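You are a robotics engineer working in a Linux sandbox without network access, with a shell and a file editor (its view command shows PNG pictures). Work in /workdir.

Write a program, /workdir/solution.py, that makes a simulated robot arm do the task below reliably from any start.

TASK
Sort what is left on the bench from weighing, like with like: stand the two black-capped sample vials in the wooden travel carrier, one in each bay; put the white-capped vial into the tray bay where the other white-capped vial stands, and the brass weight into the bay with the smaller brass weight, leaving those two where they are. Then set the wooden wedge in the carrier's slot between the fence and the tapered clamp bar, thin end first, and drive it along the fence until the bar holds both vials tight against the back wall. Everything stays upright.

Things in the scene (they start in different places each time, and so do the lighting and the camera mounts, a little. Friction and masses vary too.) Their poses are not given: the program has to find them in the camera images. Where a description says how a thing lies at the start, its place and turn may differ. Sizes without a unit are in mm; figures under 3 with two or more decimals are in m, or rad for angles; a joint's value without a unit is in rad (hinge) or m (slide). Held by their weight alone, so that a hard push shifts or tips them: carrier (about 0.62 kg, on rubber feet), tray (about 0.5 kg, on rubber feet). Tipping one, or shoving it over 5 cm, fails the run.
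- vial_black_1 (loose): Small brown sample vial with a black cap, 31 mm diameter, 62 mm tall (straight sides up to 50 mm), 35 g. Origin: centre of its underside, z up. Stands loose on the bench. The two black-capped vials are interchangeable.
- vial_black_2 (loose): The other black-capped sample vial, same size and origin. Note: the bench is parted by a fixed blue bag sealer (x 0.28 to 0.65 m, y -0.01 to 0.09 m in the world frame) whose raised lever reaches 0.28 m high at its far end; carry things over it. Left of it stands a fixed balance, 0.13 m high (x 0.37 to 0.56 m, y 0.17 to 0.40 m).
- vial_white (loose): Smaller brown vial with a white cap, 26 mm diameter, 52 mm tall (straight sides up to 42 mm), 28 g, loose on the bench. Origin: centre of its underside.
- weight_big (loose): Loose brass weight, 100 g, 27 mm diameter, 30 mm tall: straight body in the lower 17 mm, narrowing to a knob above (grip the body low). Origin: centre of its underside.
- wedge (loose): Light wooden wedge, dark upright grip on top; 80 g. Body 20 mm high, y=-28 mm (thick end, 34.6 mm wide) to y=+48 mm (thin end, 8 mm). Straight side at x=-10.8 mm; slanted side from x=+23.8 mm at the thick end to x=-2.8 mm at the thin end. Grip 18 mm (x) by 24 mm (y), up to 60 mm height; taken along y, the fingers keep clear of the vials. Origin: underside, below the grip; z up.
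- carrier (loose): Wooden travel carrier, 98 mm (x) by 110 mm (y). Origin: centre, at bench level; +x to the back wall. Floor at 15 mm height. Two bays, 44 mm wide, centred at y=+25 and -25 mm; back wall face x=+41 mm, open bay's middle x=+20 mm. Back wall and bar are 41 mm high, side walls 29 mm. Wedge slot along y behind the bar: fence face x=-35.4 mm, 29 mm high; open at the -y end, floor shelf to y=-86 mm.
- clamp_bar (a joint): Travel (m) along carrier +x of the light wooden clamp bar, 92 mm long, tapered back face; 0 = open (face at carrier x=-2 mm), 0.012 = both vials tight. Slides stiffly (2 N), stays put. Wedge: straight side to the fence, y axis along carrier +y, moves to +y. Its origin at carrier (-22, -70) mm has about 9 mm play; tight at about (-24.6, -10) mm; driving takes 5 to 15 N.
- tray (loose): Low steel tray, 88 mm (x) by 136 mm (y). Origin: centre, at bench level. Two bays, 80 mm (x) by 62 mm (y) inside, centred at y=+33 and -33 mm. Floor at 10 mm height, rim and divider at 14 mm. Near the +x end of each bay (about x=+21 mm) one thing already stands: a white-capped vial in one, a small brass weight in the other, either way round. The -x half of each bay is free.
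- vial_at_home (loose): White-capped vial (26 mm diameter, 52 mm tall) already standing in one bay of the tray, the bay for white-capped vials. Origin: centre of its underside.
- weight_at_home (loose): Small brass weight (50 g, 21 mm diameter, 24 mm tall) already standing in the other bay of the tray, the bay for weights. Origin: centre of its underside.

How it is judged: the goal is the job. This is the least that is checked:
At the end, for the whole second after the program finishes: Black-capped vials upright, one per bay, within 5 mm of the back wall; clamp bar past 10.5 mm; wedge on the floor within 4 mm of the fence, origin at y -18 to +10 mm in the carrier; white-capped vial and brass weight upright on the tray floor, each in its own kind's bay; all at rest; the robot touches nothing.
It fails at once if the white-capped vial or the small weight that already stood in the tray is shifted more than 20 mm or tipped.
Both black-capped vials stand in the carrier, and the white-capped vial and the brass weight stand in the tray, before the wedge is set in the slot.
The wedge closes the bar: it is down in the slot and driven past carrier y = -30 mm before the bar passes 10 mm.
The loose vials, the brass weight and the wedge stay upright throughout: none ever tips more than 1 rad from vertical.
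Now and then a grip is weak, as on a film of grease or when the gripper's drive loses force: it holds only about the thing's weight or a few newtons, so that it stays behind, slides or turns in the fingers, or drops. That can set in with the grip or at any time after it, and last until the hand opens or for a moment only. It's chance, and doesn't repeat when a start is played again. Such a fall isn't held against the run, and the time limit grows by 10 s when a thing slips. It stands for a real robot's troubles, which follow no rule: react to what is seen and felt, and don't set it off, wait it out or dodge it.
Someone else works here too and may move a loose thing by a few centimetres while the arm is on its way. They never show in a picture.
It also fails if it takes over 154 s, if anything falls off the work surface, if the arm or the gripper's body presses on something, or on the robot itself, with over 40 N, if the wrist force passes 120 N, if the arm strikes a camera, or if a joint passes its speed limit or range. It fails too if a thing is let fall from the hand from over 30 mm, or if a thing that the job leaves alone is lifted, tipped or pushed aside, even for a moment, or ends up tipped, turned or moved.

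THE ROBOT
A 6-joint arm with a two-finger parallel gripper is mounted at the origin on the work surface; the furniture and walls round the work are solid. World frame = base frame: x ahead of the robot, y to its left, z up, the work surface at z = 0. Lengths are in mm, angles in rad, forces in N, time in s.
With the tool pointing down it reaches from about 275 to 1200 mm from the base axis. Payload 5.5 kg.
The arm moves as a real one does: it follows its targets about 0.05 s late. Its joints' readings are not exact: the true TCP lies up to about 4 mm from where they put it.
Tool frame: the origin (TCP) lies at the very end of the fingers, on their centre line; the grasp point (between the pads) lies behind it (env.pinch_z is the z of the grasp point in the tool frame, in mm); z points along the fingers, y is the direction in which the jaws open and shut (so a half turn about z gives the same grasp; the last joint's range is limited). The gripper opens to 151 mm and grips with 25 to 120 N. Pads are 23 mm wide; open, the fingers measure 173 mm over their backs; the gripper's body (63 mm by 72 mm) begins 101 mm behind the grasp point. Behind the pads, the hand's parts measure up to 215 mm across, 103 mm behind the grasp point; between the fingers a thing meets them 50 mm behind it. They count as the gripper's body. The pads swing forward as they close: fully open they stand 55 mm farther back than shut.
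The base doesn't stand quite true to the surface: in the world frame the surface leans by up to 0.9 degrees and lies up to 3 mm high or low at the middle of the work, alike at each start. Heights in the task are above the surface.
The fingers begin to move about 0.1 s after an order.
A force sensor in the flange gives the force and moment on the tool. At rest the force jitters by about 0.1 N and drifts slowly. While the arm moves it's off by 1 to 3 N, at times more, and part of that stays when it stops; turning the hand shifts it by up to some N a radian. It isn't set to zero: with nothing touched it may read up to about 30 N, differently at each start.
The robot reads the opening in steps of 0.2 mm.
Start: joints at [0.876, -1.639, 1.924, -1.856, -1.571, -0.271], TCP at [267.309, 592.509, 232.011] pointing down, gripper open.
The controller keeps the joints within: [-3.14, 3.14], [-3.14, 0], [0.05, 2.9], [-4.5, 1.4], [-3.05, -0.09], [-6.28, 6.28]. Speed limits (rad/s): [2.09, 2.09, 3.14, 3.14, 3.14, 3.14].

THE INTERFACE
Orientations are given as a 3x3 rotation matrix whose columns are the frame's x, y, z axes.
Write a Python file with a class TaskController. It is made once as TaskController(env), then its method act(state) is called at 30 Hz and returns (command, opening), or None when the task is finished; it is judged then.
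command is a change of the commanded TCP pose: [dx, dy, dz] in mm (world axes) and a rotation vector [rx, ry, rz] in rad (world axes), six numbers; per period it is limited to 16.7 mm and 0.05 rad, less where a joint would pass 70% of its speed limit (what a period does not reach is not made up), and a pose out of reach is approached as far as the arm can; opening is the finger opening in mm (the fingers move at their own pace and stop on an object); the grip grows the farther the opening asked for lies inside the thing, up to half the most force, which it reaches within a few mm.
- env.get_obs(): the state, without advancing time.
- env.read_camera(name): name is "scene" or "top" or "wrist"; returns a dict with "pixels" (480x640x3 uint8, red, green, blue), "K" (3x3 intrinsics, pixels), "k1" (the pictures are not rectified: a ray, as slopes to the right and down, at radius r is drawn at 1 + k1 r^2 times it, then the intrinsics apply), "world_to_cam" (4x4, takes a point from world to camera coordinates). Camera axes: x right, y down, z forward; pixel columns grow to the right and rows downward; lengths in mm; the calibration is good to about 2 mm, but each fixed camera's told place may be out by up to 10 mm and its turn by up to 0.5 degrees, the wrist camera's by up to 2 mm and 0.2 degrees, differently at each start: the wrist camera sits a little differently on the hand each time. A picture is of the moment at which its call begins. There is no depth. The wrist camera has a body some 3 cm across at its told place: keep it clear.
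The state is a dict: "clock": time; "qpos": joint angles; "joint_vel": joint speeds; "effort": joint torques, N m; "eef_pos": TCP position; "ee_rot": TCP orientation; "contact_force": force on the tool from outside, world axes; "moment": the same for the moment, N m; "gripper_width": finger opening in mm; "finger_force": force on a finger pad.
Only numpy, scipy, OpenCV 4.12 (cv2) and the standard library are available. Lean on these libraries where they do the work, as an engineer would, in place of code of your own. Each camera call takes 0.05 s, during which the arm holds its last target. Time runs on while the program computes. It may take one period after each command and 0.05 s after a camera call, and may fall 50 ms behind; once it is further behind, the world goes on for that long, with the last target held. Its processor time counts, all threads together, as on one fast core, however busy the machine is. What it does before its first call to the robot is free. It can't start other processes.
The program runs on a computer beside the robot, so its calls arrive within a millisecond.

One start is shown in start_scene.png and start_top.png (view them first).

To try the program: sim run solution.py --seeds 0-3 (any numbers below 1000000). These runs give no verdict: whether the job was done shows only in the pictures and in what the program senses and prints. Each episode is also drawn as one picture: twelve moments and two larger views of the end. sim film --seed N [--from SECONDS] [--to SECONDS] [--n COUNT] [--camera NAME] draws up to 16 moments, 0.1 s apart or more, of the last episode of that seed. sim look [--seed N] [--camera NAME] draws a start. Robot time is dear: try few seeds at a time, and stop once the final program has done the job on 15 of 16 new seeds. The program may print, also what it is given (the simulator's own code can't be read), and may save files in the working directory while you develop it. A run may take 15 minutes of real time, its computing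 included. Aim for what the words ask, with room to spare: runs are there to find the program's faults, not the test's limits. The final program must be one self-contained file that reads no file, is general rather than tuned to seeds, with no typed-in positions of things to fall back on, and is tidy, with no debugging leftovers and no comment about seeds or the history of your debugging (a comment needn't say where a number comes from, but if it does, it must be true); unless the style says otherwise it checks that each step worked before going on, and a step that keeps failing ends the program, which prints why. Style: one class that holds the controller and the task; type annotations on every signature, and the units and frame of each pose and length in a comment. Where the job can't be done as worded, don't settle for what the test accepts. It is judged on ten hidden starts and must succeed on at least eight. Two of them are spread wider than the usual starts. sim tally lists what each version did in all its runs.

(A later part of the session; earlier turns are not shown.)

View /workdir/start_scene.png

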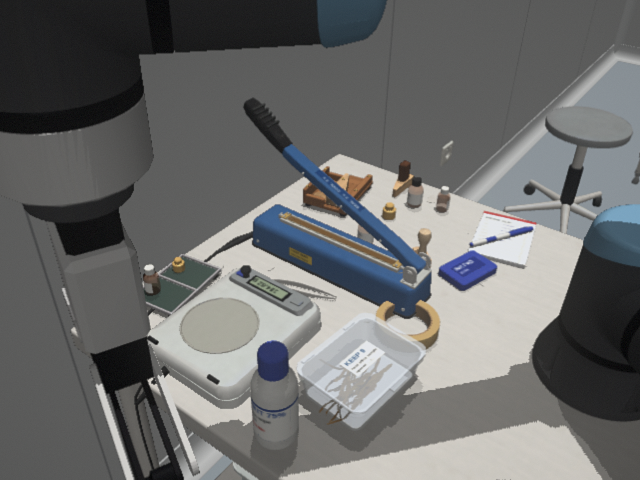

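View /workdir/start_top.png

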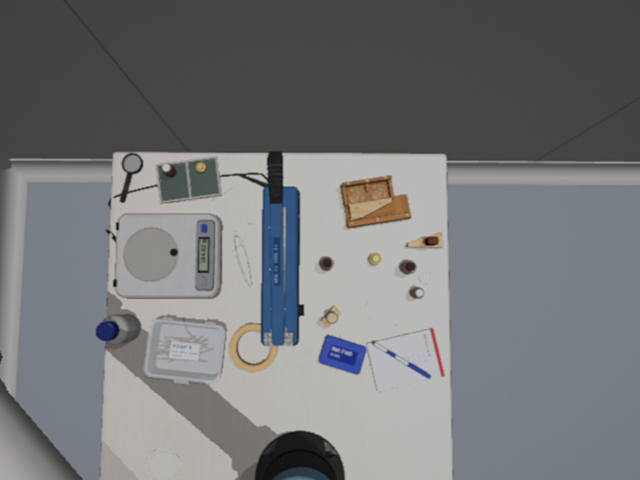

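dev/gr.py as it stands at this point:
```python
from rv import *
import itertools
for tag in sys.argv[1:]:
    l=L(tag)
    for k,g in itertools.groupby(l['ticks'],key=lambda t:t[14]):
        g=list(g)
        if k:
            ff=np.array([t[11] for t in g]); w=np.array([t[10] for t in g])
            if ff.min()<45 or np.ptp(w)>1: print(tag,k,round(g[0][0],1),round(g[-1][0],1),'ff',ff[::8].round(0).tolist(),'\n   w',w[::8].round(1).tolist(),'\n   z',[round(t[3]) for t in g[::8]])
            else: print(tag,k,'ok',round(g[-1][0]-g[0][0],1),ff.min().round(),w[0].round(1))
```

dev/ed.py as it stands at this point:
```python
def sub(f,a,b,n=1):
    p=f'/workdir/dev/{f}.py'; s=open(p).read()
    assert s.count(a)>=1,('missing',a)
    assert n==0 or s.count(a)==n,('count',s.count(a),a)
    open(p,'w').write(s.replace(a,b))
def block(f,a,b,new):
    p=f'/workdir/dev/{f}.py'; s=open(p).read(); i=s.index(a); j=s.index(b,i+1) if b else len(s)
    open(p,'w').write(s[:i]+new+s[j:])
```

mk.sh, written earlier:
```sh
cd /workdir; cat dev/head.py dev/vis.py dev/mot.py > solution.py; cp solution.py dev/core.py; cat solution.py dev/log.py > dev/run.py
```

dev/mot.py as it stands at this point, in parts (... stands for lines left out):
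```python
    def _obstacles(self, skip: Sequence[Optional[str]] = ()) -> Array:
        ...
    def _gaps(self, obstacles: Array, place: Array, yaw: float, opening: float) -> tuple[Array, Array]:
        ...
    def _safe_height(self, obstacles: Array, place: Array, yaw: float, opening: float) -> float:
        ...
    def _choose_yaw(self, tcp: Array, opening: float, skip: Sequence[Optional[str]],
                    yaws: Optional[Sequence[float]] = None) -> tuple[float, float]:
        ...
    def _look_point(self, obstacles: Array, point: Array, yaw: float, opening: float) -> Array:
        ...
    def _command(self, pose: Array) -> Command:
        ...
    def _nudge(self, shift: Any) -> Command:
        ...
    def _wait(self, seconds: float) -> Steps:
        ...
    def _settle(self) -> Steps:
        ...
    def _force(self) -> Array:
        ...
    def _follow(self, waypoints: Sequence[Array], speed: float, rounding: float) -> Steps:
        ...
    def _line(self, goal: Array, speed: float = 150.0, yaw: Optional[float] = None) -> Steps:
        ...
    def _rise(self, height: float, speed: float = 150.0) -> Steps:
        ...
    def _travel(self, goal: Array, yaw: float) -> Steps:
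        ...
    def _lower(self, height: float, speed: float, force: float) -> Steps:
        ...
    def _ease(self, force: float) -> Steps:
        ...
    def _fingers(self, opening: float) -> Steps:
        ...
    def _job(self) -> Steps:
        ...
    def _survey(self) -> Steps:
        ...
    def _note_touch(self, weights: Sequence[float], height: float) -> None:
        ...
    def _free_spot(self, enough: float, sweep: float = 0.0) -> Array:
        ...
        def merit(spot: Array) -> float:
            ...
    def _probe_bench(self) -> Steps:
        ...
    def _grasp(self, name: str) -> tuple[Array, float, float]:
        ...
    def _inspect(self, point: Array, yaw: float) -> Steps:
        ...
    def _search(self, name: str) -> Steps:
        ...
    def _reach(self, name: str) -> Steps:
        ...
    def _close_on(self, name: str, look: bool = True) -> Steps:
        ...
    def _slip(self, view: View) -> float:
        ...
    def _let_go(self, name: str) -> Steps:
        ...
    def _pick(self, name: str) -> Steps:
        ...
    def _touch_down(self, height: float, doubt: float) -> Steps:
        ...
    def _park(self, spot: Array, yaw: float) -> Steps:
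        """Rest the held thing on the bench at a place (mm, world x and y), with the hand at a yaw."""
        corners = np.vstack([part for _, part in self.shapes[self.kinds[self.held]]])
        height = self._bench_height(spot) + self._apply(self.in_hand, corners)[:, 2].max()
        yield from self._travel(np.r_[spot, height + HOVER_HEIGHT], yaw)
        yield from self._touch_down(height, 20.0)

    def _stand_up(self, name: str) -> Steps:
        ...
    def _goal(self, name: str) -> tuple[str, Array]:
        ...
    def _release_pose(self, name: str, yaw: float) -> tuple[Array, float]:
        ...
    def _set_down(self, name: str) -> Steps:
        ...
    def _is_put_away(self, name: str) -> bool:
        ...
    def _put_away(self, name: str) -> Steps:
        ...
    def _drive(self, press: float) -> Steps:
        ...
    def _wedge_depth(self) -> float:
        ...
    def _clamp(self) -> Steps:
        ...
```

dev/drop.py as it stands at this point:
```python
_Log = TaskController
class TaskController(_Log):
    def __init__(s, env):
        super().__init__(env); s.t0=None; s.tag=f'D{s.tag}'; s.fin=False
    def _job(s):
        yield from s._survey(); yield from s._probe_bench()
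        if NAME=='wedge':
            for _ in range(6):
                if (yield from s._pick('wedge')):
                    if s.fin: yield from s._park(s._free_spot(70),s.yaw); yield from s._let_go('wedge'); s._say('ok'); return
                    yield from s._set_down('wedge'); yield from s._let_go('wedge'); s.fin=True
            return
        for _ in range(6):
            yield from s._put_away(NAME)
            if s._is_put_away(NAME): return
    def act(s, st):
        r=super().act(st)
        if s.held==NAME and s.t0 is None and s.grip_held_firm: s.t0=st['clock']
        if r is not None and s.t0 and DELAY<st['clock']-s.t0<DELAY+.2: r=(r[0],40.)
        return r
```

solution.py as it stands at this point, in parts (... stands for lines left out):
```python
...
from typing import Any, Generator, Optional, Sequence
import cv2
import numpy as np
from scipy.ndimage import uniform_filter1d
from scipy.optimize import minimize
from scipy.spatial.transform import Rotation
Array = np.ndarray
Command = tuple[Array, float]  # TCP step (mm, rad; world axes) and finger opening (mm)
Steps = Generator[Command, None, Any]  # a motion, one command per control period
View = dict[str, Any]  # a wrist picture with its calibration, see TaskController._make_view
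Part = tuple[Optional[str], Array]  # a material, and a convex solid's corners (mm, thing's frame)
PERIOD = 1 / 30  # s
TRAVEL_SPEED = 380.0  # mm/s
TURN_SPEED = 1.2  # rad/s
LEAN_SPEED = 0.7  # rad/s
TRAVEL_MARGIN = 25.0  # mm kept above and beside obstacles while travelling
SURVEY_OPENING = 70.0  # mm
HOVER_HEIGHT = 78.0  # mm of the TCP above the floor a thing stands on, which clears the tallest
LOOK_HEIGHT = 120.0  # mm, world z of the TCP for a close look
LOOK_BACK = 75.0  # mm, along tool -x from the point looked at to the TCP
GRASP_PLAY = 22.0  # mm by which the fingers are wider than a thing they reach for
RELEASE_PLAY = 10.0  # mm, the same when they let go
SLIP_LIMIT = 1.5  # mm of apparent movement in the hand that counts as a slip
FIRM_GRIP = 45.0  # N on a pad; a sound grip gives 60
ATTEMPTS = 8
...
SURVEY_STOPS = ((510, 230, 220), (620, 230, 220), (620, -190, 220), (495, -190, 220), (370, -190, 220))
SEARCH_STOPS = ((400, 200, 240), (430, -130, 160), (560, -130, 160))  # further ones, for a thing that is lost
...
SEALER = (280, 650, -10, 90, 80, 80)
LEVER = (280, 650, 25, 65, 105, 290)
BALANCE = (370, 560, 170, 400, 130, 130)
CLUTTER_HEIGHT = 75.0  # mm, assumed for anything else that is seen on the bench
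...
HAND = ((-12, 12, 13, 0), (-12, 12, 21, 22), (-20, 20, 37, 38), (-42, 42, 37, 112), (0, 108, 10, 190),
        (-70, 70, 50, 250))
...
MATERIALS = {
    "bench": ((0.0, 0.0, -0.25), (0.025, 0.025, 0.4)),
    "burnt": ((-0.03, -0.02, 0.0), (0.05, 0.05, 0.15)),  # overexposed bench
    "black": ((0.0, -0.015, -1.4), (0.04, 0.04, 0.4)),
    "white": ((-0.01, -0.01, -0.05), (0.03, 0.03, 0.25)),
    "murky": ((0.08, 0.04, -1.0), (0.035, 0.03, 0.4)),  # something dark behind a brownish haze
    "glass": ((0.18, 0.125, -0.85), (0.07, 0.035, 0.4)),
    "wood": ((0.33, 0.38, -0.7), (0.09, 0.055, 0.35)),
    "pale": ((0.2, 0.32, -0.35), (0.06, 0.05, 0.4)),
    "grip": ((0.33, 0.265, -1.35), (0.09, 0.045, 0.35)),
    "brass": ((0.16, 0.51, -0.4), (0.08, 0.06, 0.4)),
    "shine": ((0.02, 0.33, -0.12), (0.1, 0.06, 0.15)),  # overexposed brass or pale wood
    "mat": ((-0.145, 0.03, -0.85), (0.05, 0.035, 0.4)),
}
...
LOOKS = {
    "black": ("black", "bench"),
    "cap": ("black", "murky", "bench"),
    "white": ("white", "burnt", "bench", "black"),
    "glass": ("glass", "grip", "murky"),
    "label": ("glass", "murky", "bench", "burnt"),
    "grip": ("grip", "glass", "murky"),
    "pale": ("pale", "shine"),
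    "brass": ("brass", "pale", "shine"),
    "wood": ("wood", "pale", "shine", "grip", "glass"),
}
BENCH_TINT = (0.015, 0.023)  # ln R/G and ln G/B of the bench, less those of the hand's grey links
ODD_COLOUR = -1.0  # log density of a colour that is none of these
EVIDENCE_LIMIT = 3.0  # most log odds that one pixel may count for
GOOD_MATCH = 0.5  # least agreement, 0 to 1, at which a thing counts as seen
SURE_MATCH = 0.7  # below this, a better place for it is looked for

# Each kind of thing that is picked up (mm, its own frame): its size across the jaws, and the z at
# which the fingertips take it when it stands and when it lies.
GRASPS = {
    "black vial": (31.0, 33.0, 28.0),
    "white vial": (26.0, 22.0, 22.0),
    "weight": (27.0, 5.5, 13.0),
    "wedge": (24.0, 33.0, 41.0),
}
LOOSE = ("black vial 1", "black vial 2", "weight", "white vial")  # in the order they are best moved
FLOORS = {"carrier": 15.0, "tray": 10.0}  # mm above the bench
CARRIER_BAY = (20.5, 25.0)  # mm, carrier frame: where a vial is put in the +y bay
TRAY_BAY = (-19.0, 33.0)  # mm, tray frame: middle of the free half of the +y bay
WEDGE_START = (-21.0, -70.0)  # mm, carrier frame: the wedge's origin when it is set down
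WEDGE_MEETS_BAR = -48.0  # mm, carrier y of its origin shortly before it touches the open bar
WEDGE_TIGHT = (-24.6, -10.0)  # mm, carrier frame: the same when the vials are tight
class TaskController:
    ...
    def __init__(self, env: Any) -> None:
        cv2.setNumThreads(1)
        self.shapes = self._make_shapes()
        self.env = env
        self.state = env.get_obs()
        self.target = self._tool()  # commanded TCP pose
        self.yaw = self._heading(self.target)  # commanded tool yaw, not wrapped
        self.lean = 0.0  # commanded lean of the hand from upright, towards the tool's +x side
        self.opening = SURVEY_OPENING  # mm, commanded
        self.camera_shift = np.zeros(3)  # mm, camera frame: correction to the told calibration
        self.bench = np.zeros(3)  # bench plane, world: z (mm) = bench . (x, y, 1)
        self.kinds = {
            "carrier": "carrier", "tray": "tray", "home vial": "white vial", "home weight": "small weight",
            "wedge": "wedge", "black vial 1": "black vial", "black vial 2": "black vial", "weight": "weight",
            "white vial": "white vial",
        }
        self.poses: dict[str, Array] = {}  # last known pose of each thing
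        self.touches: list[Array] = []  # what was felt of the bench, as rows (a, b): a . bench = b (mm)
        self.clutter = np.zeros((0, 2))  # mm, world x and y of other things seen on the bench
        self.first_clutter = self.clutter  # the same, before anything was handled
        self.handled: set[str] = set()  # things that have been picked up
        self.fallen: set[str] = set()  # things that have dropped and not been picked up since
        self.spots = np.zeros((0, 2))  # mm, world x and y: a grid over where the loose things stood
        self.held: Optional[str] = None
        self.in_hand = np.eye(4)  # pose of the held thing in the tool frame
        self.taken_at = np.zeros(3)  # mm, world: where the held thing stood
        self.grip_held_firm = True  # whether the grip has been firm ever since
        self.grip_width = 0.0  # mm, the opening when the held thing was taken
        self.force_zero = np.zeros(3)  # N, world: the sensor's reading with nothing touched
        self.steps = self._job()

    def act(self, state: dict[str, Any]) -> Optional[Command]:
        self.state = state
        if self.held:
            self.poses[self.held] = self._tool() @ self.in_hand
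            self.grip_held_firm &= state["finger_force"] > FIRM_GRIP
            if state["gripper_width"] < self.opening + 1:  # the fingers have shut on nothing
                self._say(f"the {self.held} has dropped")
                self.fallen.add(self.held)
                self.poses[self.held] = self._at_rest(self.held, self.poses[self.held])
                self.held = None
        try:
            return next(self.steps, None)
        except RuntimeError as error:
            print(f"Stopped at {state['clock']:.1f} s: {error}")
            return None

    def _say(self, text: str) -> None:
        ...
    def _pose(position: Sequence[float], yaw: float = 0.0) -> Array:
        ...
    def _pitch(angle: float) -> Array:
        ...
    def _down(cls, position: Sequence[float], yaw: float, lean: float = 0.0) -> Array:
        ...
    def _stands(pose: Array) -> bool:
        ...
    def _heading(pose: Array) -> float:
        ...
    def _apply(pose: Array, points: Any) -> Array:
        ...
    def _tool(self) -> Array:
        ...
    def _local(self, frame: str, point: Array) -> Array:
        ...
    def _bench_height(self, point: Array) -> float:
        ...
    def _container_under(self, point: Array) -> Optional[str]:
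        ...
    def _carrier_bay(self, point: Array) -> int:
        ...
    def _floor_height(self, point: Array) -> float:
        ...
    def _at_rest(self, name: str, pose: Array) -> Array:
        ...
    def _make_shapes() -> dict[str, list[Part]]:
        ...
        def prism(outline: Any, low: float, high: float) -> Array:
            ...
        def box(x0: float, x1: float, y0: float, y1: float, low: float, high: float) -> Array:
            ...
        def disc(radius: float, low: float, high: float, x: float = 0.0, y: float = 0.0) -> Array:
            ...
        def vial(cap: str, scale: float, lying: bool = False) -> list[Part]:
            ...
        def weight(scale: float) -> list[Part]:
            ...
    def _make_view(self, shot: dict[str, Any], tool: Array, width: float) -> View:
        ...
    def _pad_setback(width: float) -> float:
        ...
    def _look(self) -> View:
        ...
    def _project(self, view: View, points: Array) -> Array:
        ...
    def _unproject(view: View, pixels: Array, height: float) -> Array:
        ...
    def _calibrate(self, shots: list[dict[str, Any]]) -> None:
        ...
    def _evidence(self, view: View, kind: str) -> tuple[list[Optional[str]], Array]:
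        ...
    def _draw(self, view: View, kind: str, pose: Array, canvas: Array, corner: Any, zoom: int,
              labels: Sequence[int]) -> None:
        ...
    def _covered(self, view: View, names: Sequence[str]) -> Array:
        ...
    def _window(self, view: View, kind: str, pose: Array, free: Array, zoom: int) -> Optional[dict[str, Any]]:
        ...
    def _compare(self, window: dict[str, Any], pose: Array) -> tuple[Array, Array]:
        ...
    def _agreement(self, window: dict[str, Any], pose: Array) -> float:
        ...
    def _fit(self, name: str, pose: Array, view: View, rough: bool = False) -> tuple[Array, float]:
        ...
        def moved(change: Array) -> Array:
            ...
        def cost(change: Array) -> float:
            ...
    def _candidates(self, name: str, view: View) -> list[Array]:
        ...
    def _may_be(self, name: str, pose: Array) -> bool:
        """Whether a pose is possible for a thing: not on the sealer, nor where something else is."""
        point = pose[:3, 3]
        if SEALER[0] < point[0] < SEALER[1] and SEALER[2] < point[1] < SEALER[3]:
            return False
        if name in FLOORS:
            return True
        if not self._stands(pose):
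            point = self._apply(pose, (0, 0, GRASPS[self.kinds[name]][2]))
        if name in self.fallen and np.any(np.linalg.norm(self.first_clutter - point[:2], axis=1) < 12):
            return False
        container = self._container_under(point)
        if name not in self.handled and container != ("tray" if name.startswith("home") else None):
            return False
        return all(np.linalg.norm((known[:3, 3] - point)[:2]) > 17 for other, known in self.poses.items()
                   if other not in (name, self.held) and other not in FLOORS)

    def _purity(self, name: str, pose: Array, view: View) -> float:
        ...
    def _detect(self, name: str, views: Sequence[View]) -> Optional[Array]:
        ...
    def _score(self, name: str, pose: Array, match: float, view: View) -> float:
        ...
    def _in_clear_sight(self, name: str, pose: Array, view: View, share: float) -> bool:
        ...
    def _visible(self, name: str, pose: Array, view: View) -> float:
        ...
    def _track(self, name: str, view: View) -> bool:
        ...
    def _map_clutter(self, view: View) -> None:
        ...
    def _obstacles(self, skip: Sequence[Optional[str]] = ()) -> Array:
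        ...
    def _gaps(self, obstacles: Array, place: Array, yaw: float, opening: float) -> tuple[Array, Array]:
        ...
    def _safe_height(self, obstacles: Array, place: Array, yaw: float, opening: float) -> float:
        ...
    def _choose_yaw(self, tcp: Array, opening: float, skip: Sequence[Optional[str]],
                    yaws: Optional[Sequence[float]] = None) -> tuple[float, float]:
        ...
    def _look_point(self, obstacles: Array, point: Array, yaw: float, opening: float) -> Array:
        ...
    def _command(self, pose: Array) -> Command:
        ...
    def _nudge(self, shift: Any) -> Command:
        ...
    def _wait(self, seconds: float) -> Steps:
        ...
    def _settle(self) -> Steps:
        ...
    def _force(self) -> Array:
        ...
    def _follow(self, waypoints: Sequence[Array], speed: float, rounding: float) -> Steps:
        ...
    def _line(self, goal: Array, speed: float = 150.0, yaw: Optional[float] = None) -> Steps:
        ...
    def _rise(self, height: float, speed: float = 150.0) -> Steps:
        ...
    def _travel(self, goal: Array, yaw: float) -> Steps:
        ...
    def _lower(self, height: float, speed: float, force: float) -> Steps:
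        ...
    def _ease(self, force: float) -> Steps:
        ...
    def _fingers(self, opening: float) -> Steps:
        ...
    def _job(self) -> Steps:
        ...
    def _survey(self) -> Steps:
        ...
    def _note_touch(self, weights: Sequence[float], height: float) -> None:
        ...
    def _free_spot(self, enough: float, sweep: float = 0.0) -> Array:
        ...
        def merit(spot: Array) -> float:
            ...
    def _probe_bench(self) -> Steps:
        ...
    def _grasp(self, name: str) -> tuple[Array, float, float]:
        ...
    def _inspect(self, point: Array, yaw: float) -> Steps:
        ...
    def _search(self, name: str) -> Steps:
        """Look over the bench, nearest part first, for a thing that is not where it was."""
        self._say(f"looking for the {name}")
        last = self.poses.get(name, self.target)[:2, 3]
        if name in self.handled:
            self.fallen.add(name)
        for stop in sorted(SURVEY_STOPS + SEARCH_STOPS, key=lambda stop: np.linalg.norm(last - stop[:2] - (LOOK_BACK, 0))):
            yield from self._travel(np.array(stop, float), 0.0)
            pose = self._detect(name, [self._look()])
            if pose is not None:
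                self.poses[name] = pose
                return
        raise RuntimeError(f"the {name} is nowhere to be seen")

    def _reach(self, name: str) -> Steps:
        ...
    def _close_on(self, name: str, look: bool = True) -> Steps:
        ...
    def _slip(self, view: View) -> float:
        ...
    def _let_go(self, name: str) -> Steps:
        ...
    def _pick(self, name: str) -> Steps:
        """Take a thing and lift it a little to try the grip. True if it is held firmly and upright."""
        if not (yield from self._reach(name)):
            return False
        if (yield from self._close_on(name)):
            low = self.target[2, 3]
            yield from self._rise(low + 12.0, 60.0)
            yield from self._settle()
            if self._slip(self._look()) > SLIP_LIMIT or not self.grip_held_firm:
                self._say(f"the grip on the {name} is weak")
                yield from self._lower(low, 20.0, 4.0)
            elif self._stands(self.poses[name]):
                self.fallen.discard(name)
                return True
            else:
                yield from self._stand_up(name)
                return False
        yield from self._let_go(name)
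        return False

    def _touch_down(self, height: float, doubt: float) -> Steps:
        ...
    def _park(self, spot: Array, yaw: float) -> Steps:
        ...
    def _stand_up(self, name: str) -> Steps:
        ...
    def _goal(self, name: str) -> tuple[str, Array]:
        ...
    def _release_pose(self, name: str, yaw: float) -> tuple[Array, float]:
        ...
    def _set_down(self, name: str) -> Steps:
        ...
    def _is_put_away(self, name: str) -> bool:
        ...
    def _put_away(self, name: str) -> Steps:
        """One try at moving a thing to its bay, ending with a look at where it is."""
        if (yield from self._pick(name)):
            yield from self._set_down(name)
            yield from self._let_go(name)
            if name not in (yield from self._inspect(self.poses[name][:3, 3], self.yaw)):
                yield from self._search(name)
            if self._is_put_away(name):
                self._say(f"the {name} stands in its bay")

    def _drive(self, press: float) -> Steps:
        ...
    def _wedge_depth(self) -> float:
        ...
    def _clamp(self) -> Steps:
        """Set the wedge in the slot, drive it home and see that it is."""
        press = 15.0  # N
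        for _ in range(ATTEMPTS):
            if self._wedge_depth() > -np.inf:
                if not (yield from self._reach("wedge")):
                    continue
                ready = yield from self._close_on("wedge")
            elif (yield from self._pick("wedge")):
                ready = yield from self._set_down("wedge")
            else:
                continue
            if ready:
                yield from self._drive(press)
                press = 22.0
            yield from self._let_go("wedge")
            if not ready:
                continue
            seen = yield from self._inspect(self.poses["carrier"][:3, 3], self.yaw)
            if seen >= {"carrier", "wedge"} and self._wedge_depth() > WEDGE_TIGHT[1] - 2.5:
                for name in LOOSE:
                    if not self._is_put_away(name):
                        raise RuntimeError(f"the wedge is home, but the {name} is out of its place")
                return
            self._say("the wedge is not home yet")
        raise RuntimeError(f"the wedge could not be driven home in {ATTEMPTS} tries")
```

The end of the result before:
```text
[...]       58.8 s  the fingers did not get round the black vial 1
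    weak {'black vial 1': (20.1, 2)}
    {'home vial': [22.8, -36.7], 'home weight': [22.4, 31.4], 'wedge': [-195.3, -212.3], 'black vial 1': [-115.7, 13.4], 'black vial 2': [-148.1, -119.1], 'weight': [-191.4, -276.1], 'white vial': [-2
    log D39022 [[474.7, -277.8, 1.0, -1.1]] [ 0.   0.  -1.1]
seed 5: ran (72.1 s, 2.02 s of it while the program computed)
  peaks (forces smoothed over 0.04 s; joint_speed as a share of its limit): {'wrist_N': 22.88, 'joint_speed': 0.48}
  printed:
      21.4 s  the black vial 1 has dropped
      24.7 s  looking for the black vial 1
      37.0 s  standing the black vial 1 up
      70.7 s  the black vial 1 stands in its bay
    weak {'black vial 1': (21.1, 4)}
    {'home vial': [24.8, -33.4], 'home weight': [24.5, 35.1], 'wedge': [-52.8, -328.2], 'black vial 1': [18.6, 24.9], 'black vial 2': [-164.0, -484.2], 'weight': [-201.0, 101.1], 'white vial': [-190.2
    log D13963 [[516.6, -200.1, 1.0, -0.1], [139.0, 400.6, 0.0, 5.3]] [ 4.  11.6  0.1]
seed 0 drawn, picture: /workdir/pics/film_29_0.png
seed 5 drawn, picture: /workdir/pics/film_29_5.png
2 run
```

```bash
cd /workdir; python3 dev/rv.py D39022 s 20 31; python3 dev/rv.py D39022 t 27.5 30.3 4; python3 dev/rv.py D13963 t 36 57 15;  sim film --seed 5 --from 37 --to 56 --n 16 --camera scene
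```

View /workdir/m.png

```text
 27.52 p  497.6  -47.1   75.9 d  -0.1   0.0  -1.7 F   0.5   0.6   0.2 w  53.1   0.0 y -1.28 _pick/_reach/_lower
 27.65 p  497.5  -47.0   73.2 d  -0.0  -0.0  -1.6 F  -0.3   0.2  -0.3 w  53.1   0.0 y -1.28 _pick/_reach/_lower
 27.78 p  497.5  -47.0   70.5 d  -0.0  -0.0  -1.5 F  -0.4   0.3   0.2 w  53.1   0.0 y -1.28 _pick/_reach/_lower
 27.92 p  497.5  -47.0   67.8 d  -0.0  -0.0  -1.6 F   0.1   0.1  -0.0 w  53.1   0.0 y -1.28 _pick/_reach/_lower
 28.05 p  497.4  -47.0   65.1 d   0.0  -0.0  -1.5 F   0.0   0.3   0.3 w  53.1   0.0 y -1.28 _pick/_reach/_lower
 28.18 p  497.4  -47.0   62.5 d   0.0  -0.0  -1.5 F  -0.1   0.2  -0.6 w  53.1   0.0 y -1.28 _pick/_reach/_lower
 28.32 p  497.5  -47.0   59.8 d  -0.0  -0.0  -1.5 F  -0.1   0.5   0.0 w  53.1   0.0 y -1.28 _pick/_reach/_lower
 28.45 p  497.4  -47.0   57.1 d   0.0  -0.0  -1.5 F  -0.0   0.4  -0.3 w  53.1   0.0 y -1.28 _pick/_reach/_lower
 28.58 p  497.4  -47.0   54.5 d   0.0  -0.0  -1.5 F   0.7   0.1  -0.9 w  53.1   0.0 y -1.28 _pick/_reach/_lower
 28.72 p  497.5  -47.0   51.8 d  -0.0  -0.0  -1.6 F   0.8   0.9  -0.1 w  53.1   0.0 y -1.28 _pick/_reach/_lower
 28.85 p  497.5  -47.0   49.2 d  -0.0  -0.0  -1.6 F  -0.2   0.5  -0.5 w  53.1   0.0 y -1.28 _pick/_reach/_lower
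 28.98 p  497.5  -47.0   46.5 d   0.0  -0.0  -1.5 F   0.3  -0.0  -0.2 w  53.1   0.0 y -1.28 _pick/_reach/_lower
 29.12 p  497.5  -47.0   43.9 d  -0.0  -0.0  -1.6 F   0.4  -0.1   0.2 w  53.1   0.0 y -1.28 _pick/_reach/_lower
 29.25 p  497.4  -47.0   41.1 d   0.0  -0.0  -1.5 F  -0.1  -0.0  -0.3 w  53.1   0.0 y -1.28 _pick/_reach/_lower
 29.38 p  497.5  -47.0   38.5 d   0.0  -0.0  -1.6 F  -0.0  -0.0  -0.3 w  53.1   0.0 y -1.28 _pick/_reach/_lower
 29.52 p  497.5  -47.0   35.8 d  -0.0  -0.0  -1.5 F  -0.4   0.8  -0.0 w  53.1   0.0 y -1.28 _pick/_reach/_lower
 29.65 p  497.5  -47.0   33.1 d   0.0  -0.0  -1.5 F   0.3   0.3  -1.1 w  53.1   0.0 y -1.28 _pick/_reach/_lower
 29.78 p  497.4  -47.0   30.5 d   0.0  -0.0  -1.5 F  -0.3   1.3   0.3 w  53.1   0.0 y -1.28 _pick/_reach/_lower
 29.92 p  497.5  -47.0   27.8 d  -0.0  -0.1  -1.5 F  -0.0   0.9  -0.3 w  53.1   0.0 y -1.28 _pick/_reach/_lower
 30.05 p  497.5  -47.0   25.2 d  -0.0  -0.0  -1.6 F   0.5   0.0  -0.2 w  53.1   0.0 y -1.28 _pick/_reach/_lower
 30.18 p  498.0  -47.3   24.9 d  -0.5   0.3  -0.4 F   0.5   0.2   2.2 w  53.1   0.8 y -1.28 _pick/_reach/_wait
 36.01 p  676.8   30.6    2.9 d  -0.0   0.0  -0.0 F  -0.2   0.2  -0.2 w  49.3   0.0 y -0.41 _pick/_close_on/_fingers/_wait
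 36.56 p  676.6   30.7    8.1 d   0.2  -0.0   3.9 F   0.0  -0.5  -1.1 w  27.7  60.5 y -0.41 _pick/_rise/_line/_follow
 37.11 p  676.8   30.7   14.8 d   0.0  -0.1   0.7 F   0.0  -0.1  -0.1 w  27.7  60.5 y -0.41 _pick/_stand_up/_park/_travel/_follow
 37.61 p  676.4   30.7   99.6 d   0.4  -0.0  29.2 F  -1.1   0.2  -0.1 w  27.7  60.6 y -0.41 _pick/_stand_up/_park/_travel/_follow
 38.11 p  674.9   28.2  282.5 d  -3.3  -3.3  17.5 F   0.3   0.9   1.6 w  27.7  60.6 y -0.35 _pick/_stand_up/_park/_travel/_follow
 38.61 p  632.2  -19.0  318.5 d  -8.0  -8.9   0.0 F   0.2   0.7   0.1 w  27.7  60.6 y  0.19 _pick/_stand_up/_park/_travel/_follow
 39.11 p  579.7  -77.5  318.5 d  -8.0  -8.9   0.0 F  -3.0   1.5   2.0 w  27.7  60.5 y  0.79 _pick/_stand_up/_park/_travel/_follow
 39.61 p  527.3 -135.8  318.3 d  -7.5  -8.3  -2.0 F  -4.2   3.2   0.6 w  27.7  60.5 y  1.38 _pick/_stand_up/_park/_travel/_follow
 40.11 p  503.6 -162.6  215.2 d  -0.2   0.2 -29.3 F  -4.1   1.6   1.2 w  27.7  60.5 y  1.57 _pick/_stand_up/_park/_travel/_follow
 40.61 p  502.9 -162.1   83.3 d   0.5  -0.3  -1.6 F  -6.0   1.9  -0.5 w  27.7  60.6 y  1.57 _pick/_stand_up/_park/_travel/_follow
 41.11 p  503.5 -162.5   76.7 d  -0.1   0.1  -4.0 F  -0.0   0.5   0.4 w  27.7  60.6 y  1.57 _pick/_stand_up/_park/_touch_down/_lower
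 41.61 p  503.4 -162.4   51.5 d   0.0  -0.0  -3.8 F   0.1  -0.4  -0.7 w  27.7  60.6 y  1.57 _pick/_stand_up/_park/_touch_down/_lower
 42.11 p  503.4 -162.4   26.5 d   0.0  -0.0  -2.6 F  -0.1  -0.2  -1.5 w  27.7  60.6 y  1.57 _pick/_stand_up/_park/_touch_down/_lower
 42.61 p  503.3 -162.4   18.7 d   0.0   0.0  -0.9 F  -0.4  -0.2  -0.6 w  27.7  60.6 y  1.57 _pick/_stand_up/_park/_touch_down/_lower
 43.11 p  503.4 -162.4   12.7 d   0.0  -0.0  -0.9 F   0.1  -0.1  -1.0 w  27.7  60.6 y  1.57 _pick/_stand_up/_park/_touch_down/_lower
 43.61 p  503.4 -162.4    6.7 d   0.0  -0.0  -0.9 F   0.2  -0.1  -0.8 w  27.7  60.6 y  1.57 _pick/_stand_up/_park/_touch_down/_lower
 44.11 p  503.4 -162.4    0.7 d   0.0  -0.0  -0.9 F   0.5  -0.5  -0.7 w  27.7  60.6 y  1.57 _pick/_stand_up/_park/_touch_down/_lower
 44.61 p  503.4 -162.4   -0.7 d  -0.0   0.0   0.0 F   0.6  -0.4  -0.0 w  41.0   0.0 y  1.57 _pick/_stand_up/_fingers
 45.11 p  503.4 -162.1    0.7 d   0.0  -0.3   0.8 F   0.5   0.4  -0.1 w  41.0   0.0 y  1.57 _pick/_stand_up/_follow
 45.61 p  503.4 -162.5    6.0 d  -0.0   0.1   0.8 F   0.8  -3.3  -0.1 w  41.0   0.0 y  1.57 _pick/_stand_up/_follow
 46.11 p  503.4 -162.7   10.7 d  -0.0   0.3   0.5 F   0.1  -6.1  -1.4 w  41.0   0.0 y  1.57 _pick/_stand_up/_follow
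 46.61 p  503.6 -162.5   11.7 d  -0.2   0.1  -0.4 F   0.0  -6.2   8.4 w  27.1  60.7 y  1.57 _pick/_stand_up/_close_on/_fingers
 47.11 p  503.4 -162.5   31.7 d  -0.0   0.1   4.9 F   0.3  -6.5  -0.6 w  27.1  60.8 y  1.57 _pick/_stand_up/_rise/_line/_follow
 47.61 p  503.3 -162.5   41.9 d   0.1   0.1   2.8 F   0.0  -7.0  -2.7 w  27.1  60.8 y  1.57 _pick/_stand_up/_follow
 48.11 p  503.4 -162.5   72.5 d  -0.0   0.1   5.4 F   1.1  -3.9  -1.3 w  27.1  60.8 y  1.57 _pick/_stand_up/_follow
 48.61 p  503.5 -162.5  107.9 d  -0.1   0.1   4.4 F   0.3  -0.2   0.0 w  27.1  60.8 y  1.55 _pick/_stand_up/_follow
 49.11 p  503.4 -162.3  119.9 d  -0.0  -0.1   0.0 F   1.8   1.0  -1.0 w  27.1  60.9 y  1.08 _pick/_stand_up/_follow
 49.61 p  503.3 -162.4  119.8 d   0.0   0.0   0.0 F   4.9   1.0  -1.4 w  27.1  60.9 y  0.48 _pick/_stand_up/_follow
 50.11 p  503.4 -162.4  119.9 d  -0.0   0.1  -0.0 F   5.9  -0.1  -1.0 w  27.1  60.9 y -0.12 _pick/_stand_up/_follow
 50.61 p  503.3 -162.4  119.8 d   0.1  -0.0   0.1 F   6.4  -2.3  -1.3 w  27.1  60.9 y -0.72 _pick/_stand_up/_follow
 51.11 p  503.4 -162.4  119.9 d   0.0   0.0  -0.1 F   5.8  -4.8  -1.2 w  27.1  60.9 y -1.32 _pick/_stand_up/_follow
 51.61 p  503.5 -162.3  107.9 d  -0.1  -0.1  -4.3 F   6.2  -5.7  -0.4 w  27.1  60.9 y -1.57 _pick/_stand_up/_follow
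 52.11 p  503.4 -162.5   80.3 d  -0.0   0.1  -4.3 F   4.7  -9.3  -2.6 w  27.1  60.9 y -1.57 _pick/_stand_up/_follow
 52.61 p  503.3 -162.5   58.5 d   0.1   0.1  -0.4 F   5.2 -11.5  -6.4 w  27.1  60.9 y -1.57 _pick/_stand_up/_follow
 53.11 p  503.5 -162.6   54.8 d  -0.1   0.2  -4.0 F   0.5  -0.5   0.5 w  27.1  60.9 y -1.57 _pick/_stand_up/_touch_down/_lower
 53.61 p  503.4 -162.4   40.5 d  -0.0   0.0  -0.9 F   0.0   0.5   0.7 w  27.1  60.9 y -1.57 _pick/_stand_up/_touch_down/_lower
 54.11 p  503.4 -162.4   34.5 d   0.0  -0.0  -0.9 F   0.1   0.1   0.0 w  27.1  60.9 y -1.57 _pick/_stand_up/_touch_down/_lower
 54.61 p  503.4 -162.4   33.2 d  -0.0   0.0  -0.0 F   0.1   0.2   1.2 w  36.0   0.0 y -1.57 _pick/_stand_up/_let_go/_fingers
 55.11 p  503.3 -162.3   61.4 d   0.1  -0.1   9.7 F   0.4   0.8   0.9 w  41.0   0.0 y -1.57 _pick/_stand_up/_let_go/_rise/_line/_follow
 55.61 p  503.3 -162.5   78.8 d   0.1   0.1   1.6 F   0.7  -0.8  -0.6 w  41.0   0.0 y -1.57 _pick/_stand_up/_follow
 56.11 p  503.4 -162.5   95.0 d  -0.0   0.1   2.8 F   0.3   0.5   1.7 w  41.0   0.0 y -1.57 _pick/_stand_up/_follow
 56.61 p  503.4 -162.4  113.6 d  -0.1   0.0   2.3 F   0.0   4.8   4.5 w  41.0   0.0 y -1.57 _pick/_stand_up/_follow
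picture: /workdir/pics/part_0_5.png
```

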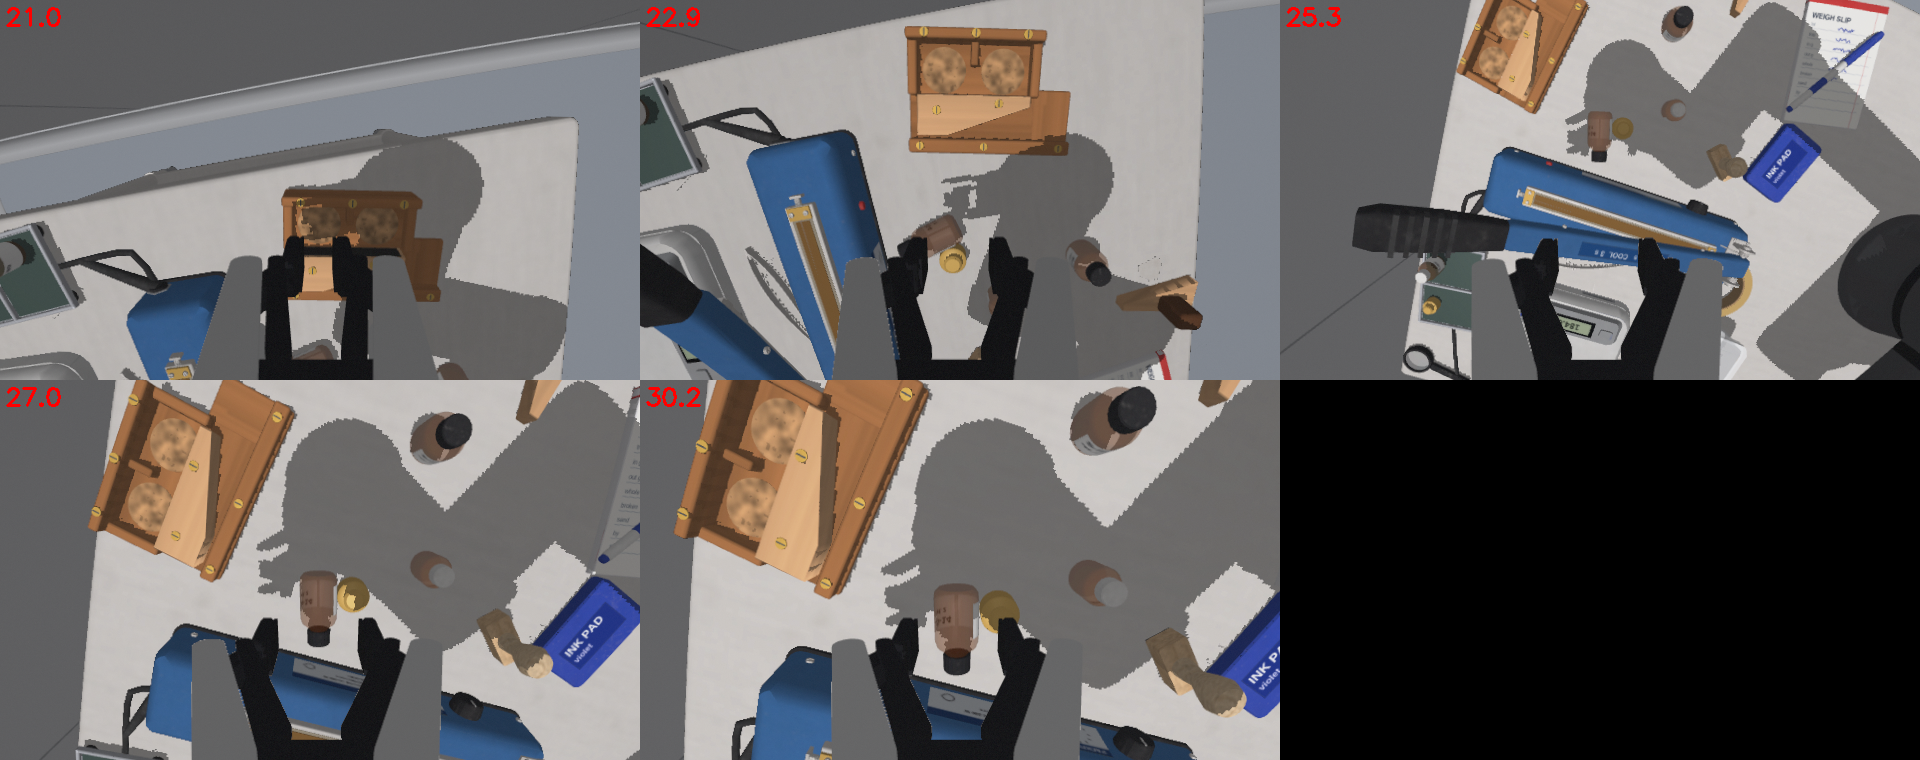

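```bash
cd /workdir; sed -i 's/yield from self._touch_down(height, 20.0)/yield from self._touch_down(height, 9.0 if self.grip_held_firm else 22.0)/' dev/mot.py
sh dev/mk.sh "weight" 2.1;  sim run dev/rund.py --seeds 3 | cut -c1-200;  sh dev/mk.sh "white vial" 1.9;  sim run dev/rund.py --seeds 11 | cut -c1-200;  sh dev/mk.sh "wedge" 2.3;  sim run dev/rund.py --seeds 7 | cut -c1-200
```

```text
seed 3: ran (32.92 s, 1.02 s of it while the program computed)
  peaks (forces smoothed over 0.04 s; joint_speed as a share of its limit): {'wrist_N': 30.52, 'joint_speed': 0.54}; upsets: ['vial_black_1 was moved 25 mm at 6.3 s']
  printed:
      18.8 s  the grip on the weight is weak
      31.6 s  the weight stands in its bay
    weak {'weight': (18.8, 18)}
    {'home vial': [20.7, -33.6], 'home weight': [22.8, 35.9], 'wedge': [-153.1, -406.1], 'black vial 1': [-199.0, -275.4], 'black vial 2': [-261.2, -493.6], 'weight': [-19.0, 33.0], 'white vial': [-21
    log D34135 [[418.1, -229.9, 1.0, -2.0], [128.9, 122.8, 0.0, 3.2]] [11.7 11.2 -4.3]
seed 3 drawn, picture: /workdir/pics/film_30_3.png
1 run
seed 11: ran (71.28 s, 1.88 s of it while the program computed)
  peaks (forces smoothed over 0.04 s; joint_speed as a share of its limit): {'wrist_N': 21.82, 'joint_speed': 0.52}
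  printed:
      20.4 s  the white vial has dropped
      23.5 s  looking for the white vial
      38.4 s  standing the white vial up
      69.9 s  the white vial stands in its bay
    weak {'white vial': (20.1, 6)}
    {'home vial': [18.4, 33.9], 'home weight': [20.6, -33.3], 'wedge': [-56.9, -170.6], 'black vial 1': [-101.8, -75.9], 'black vial 2': [-214.6, -184.3], 'weight': [-98.9, -498.6], 'white vial': [-20
    log D55806 [[483.8, -160.7, 1.0, -0.6], [191.4, 355.3, 0.0, 6.1]] [ 7.1 13.1 -1.9]
seed 11 drawn, picture: /workdir/pics/film_31_11.png
1 run
seed 7: ran (52.27 s, 5.88 s of it while the program computed)
  peaks (forces smoothed over 0.04 s; joint_speed as a share of its limit): {'wrist_N': 26.7, 'joint_speed': 0.45}
  printed:
      20.4 s  the wedge has dropped
      26.1 s  looking for the wedge
      31.4 s  looking for the wedge
      36.5 s  looking for the wedge
      45.7 s  the wedge has been moved
      46.9 s  looking for the wedge
    weak {'wedge': (20.0, 0)}
    {'home vial': [20.0, -34.4], 'home weight': [21.9, 33.8], 'wedge': [-24.7, -1.9], 'black vial 1': [-115.9, -348.4], 'black vial 2': [-175.7, -375.6], 'weight': [-267.9, -103.7], 'white vial': [-13
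    log D20230 [[363.6, -203.4, 1.0, -2.9]] [-0.  -0.  -2.9]
seed 7 drawn, picture: /workdir/pics/film_32_7.png
1 run
```

```bash
cd /workdir; python3 dev/rv.py D20230 s 20 47; python3 dev/gr.py D34135
```

View /workdir/m.png

```text
D34135 weight 18.0 19.2 ff [61.0, 61.0, 61.0, 7.0, 14.0] 
   w [22.0, 21.8, 21.8, 25.3, 24.7] 
   z [3, 8, 14, 14, 9]
D34135 weight ok 4.7 61.0 21.8
```

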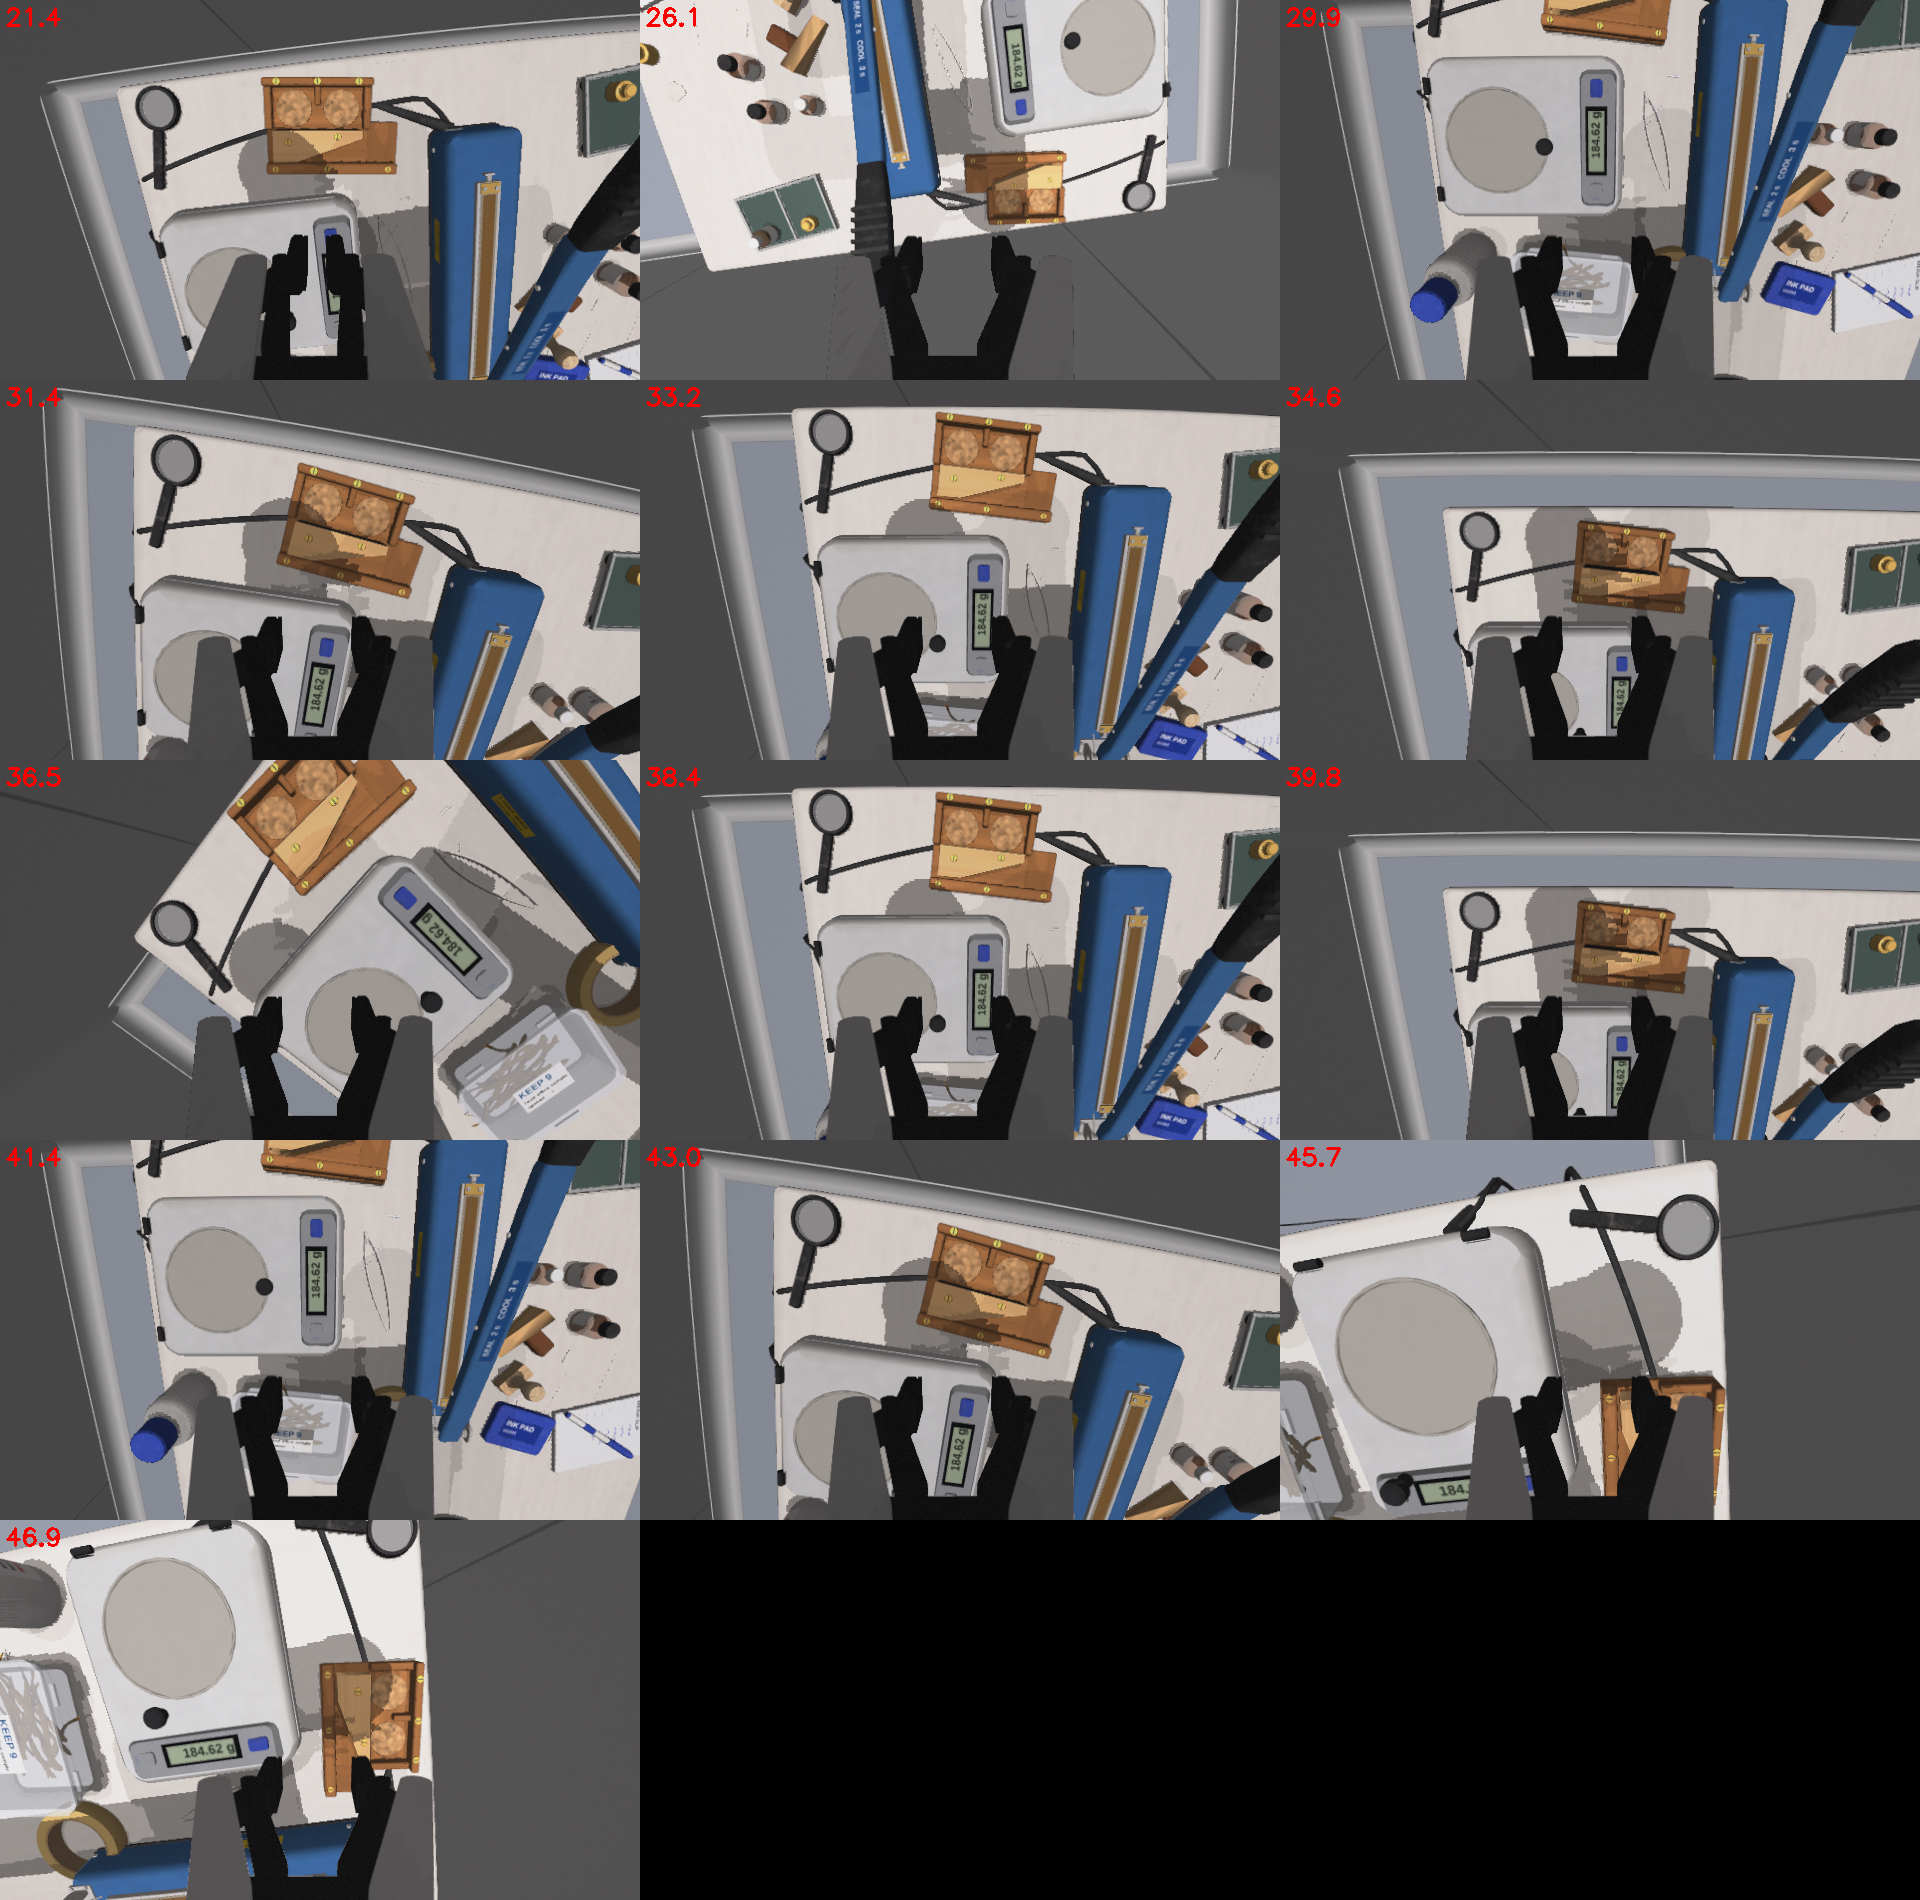

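```bash
cd /workdir/dev; python3 - <<'E'
from ed import *
sub('head','self.fallen: set[str] = set()  # things that have dropped and not been picked up since','self.fallen: dict[str, Array] = {}  # mm, world x and y: where each thing that has gone astray was lost')
sub('head','''            self.poses[self.held] = self._tool() @ self.in_hand
''','''            if state["finger_force"] > 1.0:
                self.poses[self.held] = self._tool() @ self.in_hand
''')
sub('head','self.fallen.add(self.held)','self.fallen[self.held] = self.poses[self.held][:2, 3]')
sub('mot','self.fallen.add(name)','self.fallen.setdefault(name, last)')
sub('mot','self.fallen.discard(name)','self.fallen.pop(name, None)')
sub('vis','''        if name in self.fallen and np.any(np.linalg.norm(self.first_clutter - point[:2], axis=1) < 12):
            return False
        container = self._container_under(point)
''','''        container = self._container_under(point)
        if name in self.fallen:
            if np.any(np.linalg.norm(self.first_clutter - point[:2], axis=1) < 12):
                return False
            if container and np.linalg.norm(self.fallen[name] - self.poses[container][:2, 3]) > 130:
                return False
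''')
sub('mot','''            if name not in (yield from self._inspect(self.poses[name][:3, 3], self.yaw)):''','''            if name in self.fallen or name not in (yield from self._inspect(self.poses[name][:3, 3], self.yaw)):''')
sub('mot','''            if not ready:
                continue
            seen =''','''            if not ready:
                if "wedge" in self.fallen:
                    yield from self._search("wedge")
                continue
            seen =''')
sub('mot','''                ready = yield from self._close_on("wedge")
''','''                ready = yield from self._close_on("wedge")
''')
sub('drop','''yield from s._let_go('wedge'); s.fin=True''','''yield from s._let_go('wedge'); s.fin=True; yield from s._search('wedge')''')
sub('drop','''        if r is not None and s.t0''','''        if s.t0 and not s.held and st['clock']-s.t0<DELAY: s.t0=None
        if r is not None and s.t0''')
E
cd ..; sh dev/mk.sh "weight" 2.0;  sim run dev/rund.py --seeds 3 | cut -c1-200;  sh dev/mk.sh "wedge" 2.3;  sim run dev/rund.py --seeds 7 | cut -c1-200
```

```text
seed 3: stopped at 28.36 s: the arm or the gripper's body pressed on something with over 40 N (gripper body on bag_sealer_c1) (28.36 s, 1.31 s of it while the program computed)
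  peaks (forces smoothed over 0.04 s; joint_speed as a share of its limit): {'wrist_N': 45.76, 'joint_speed': 0.54}; upsets: ['vial_black_1 was moved 25 mm at 6.3 s']
  printed:
      20.6 s  the weight has dropped
      22.3 s  looking for the weight
seed 3 drawn, picture: /workdir/pics/film_33_3.png
1 run
seed 7: ran (63.97 s, 2.13 s of it while the program computed)
  peaks (forces smoothed over 0.04 s; joint_speed as a share of its limit): {'wrist_N': 26.69, 'joint_speed': 0.43}
  printed:
      20.3 s  the wedge has dropped
      21.8 s  looking for the wedge
      34.4 s  standing the wedge up
      62.7 s  ok
    weak {'wedge': (20.0, 0)}
    {'home vial': [20.0, -34.4], 'home weight': [21.9, 33.8], 'wedge': [-122.0, -490.3], 'black vial 1': [-117.7, -350.7], 'black vial 2': [-170.8, -418.4], 'weight': [-269.3, -103.7], 'white vial': [
    log D20230 [[363.6, -203.4, 1.0, -2.9]] [-0.  -0.  -2.9]
seed 7 drawn, picture: /workdir/pics/film_34_7.png
1 run
```

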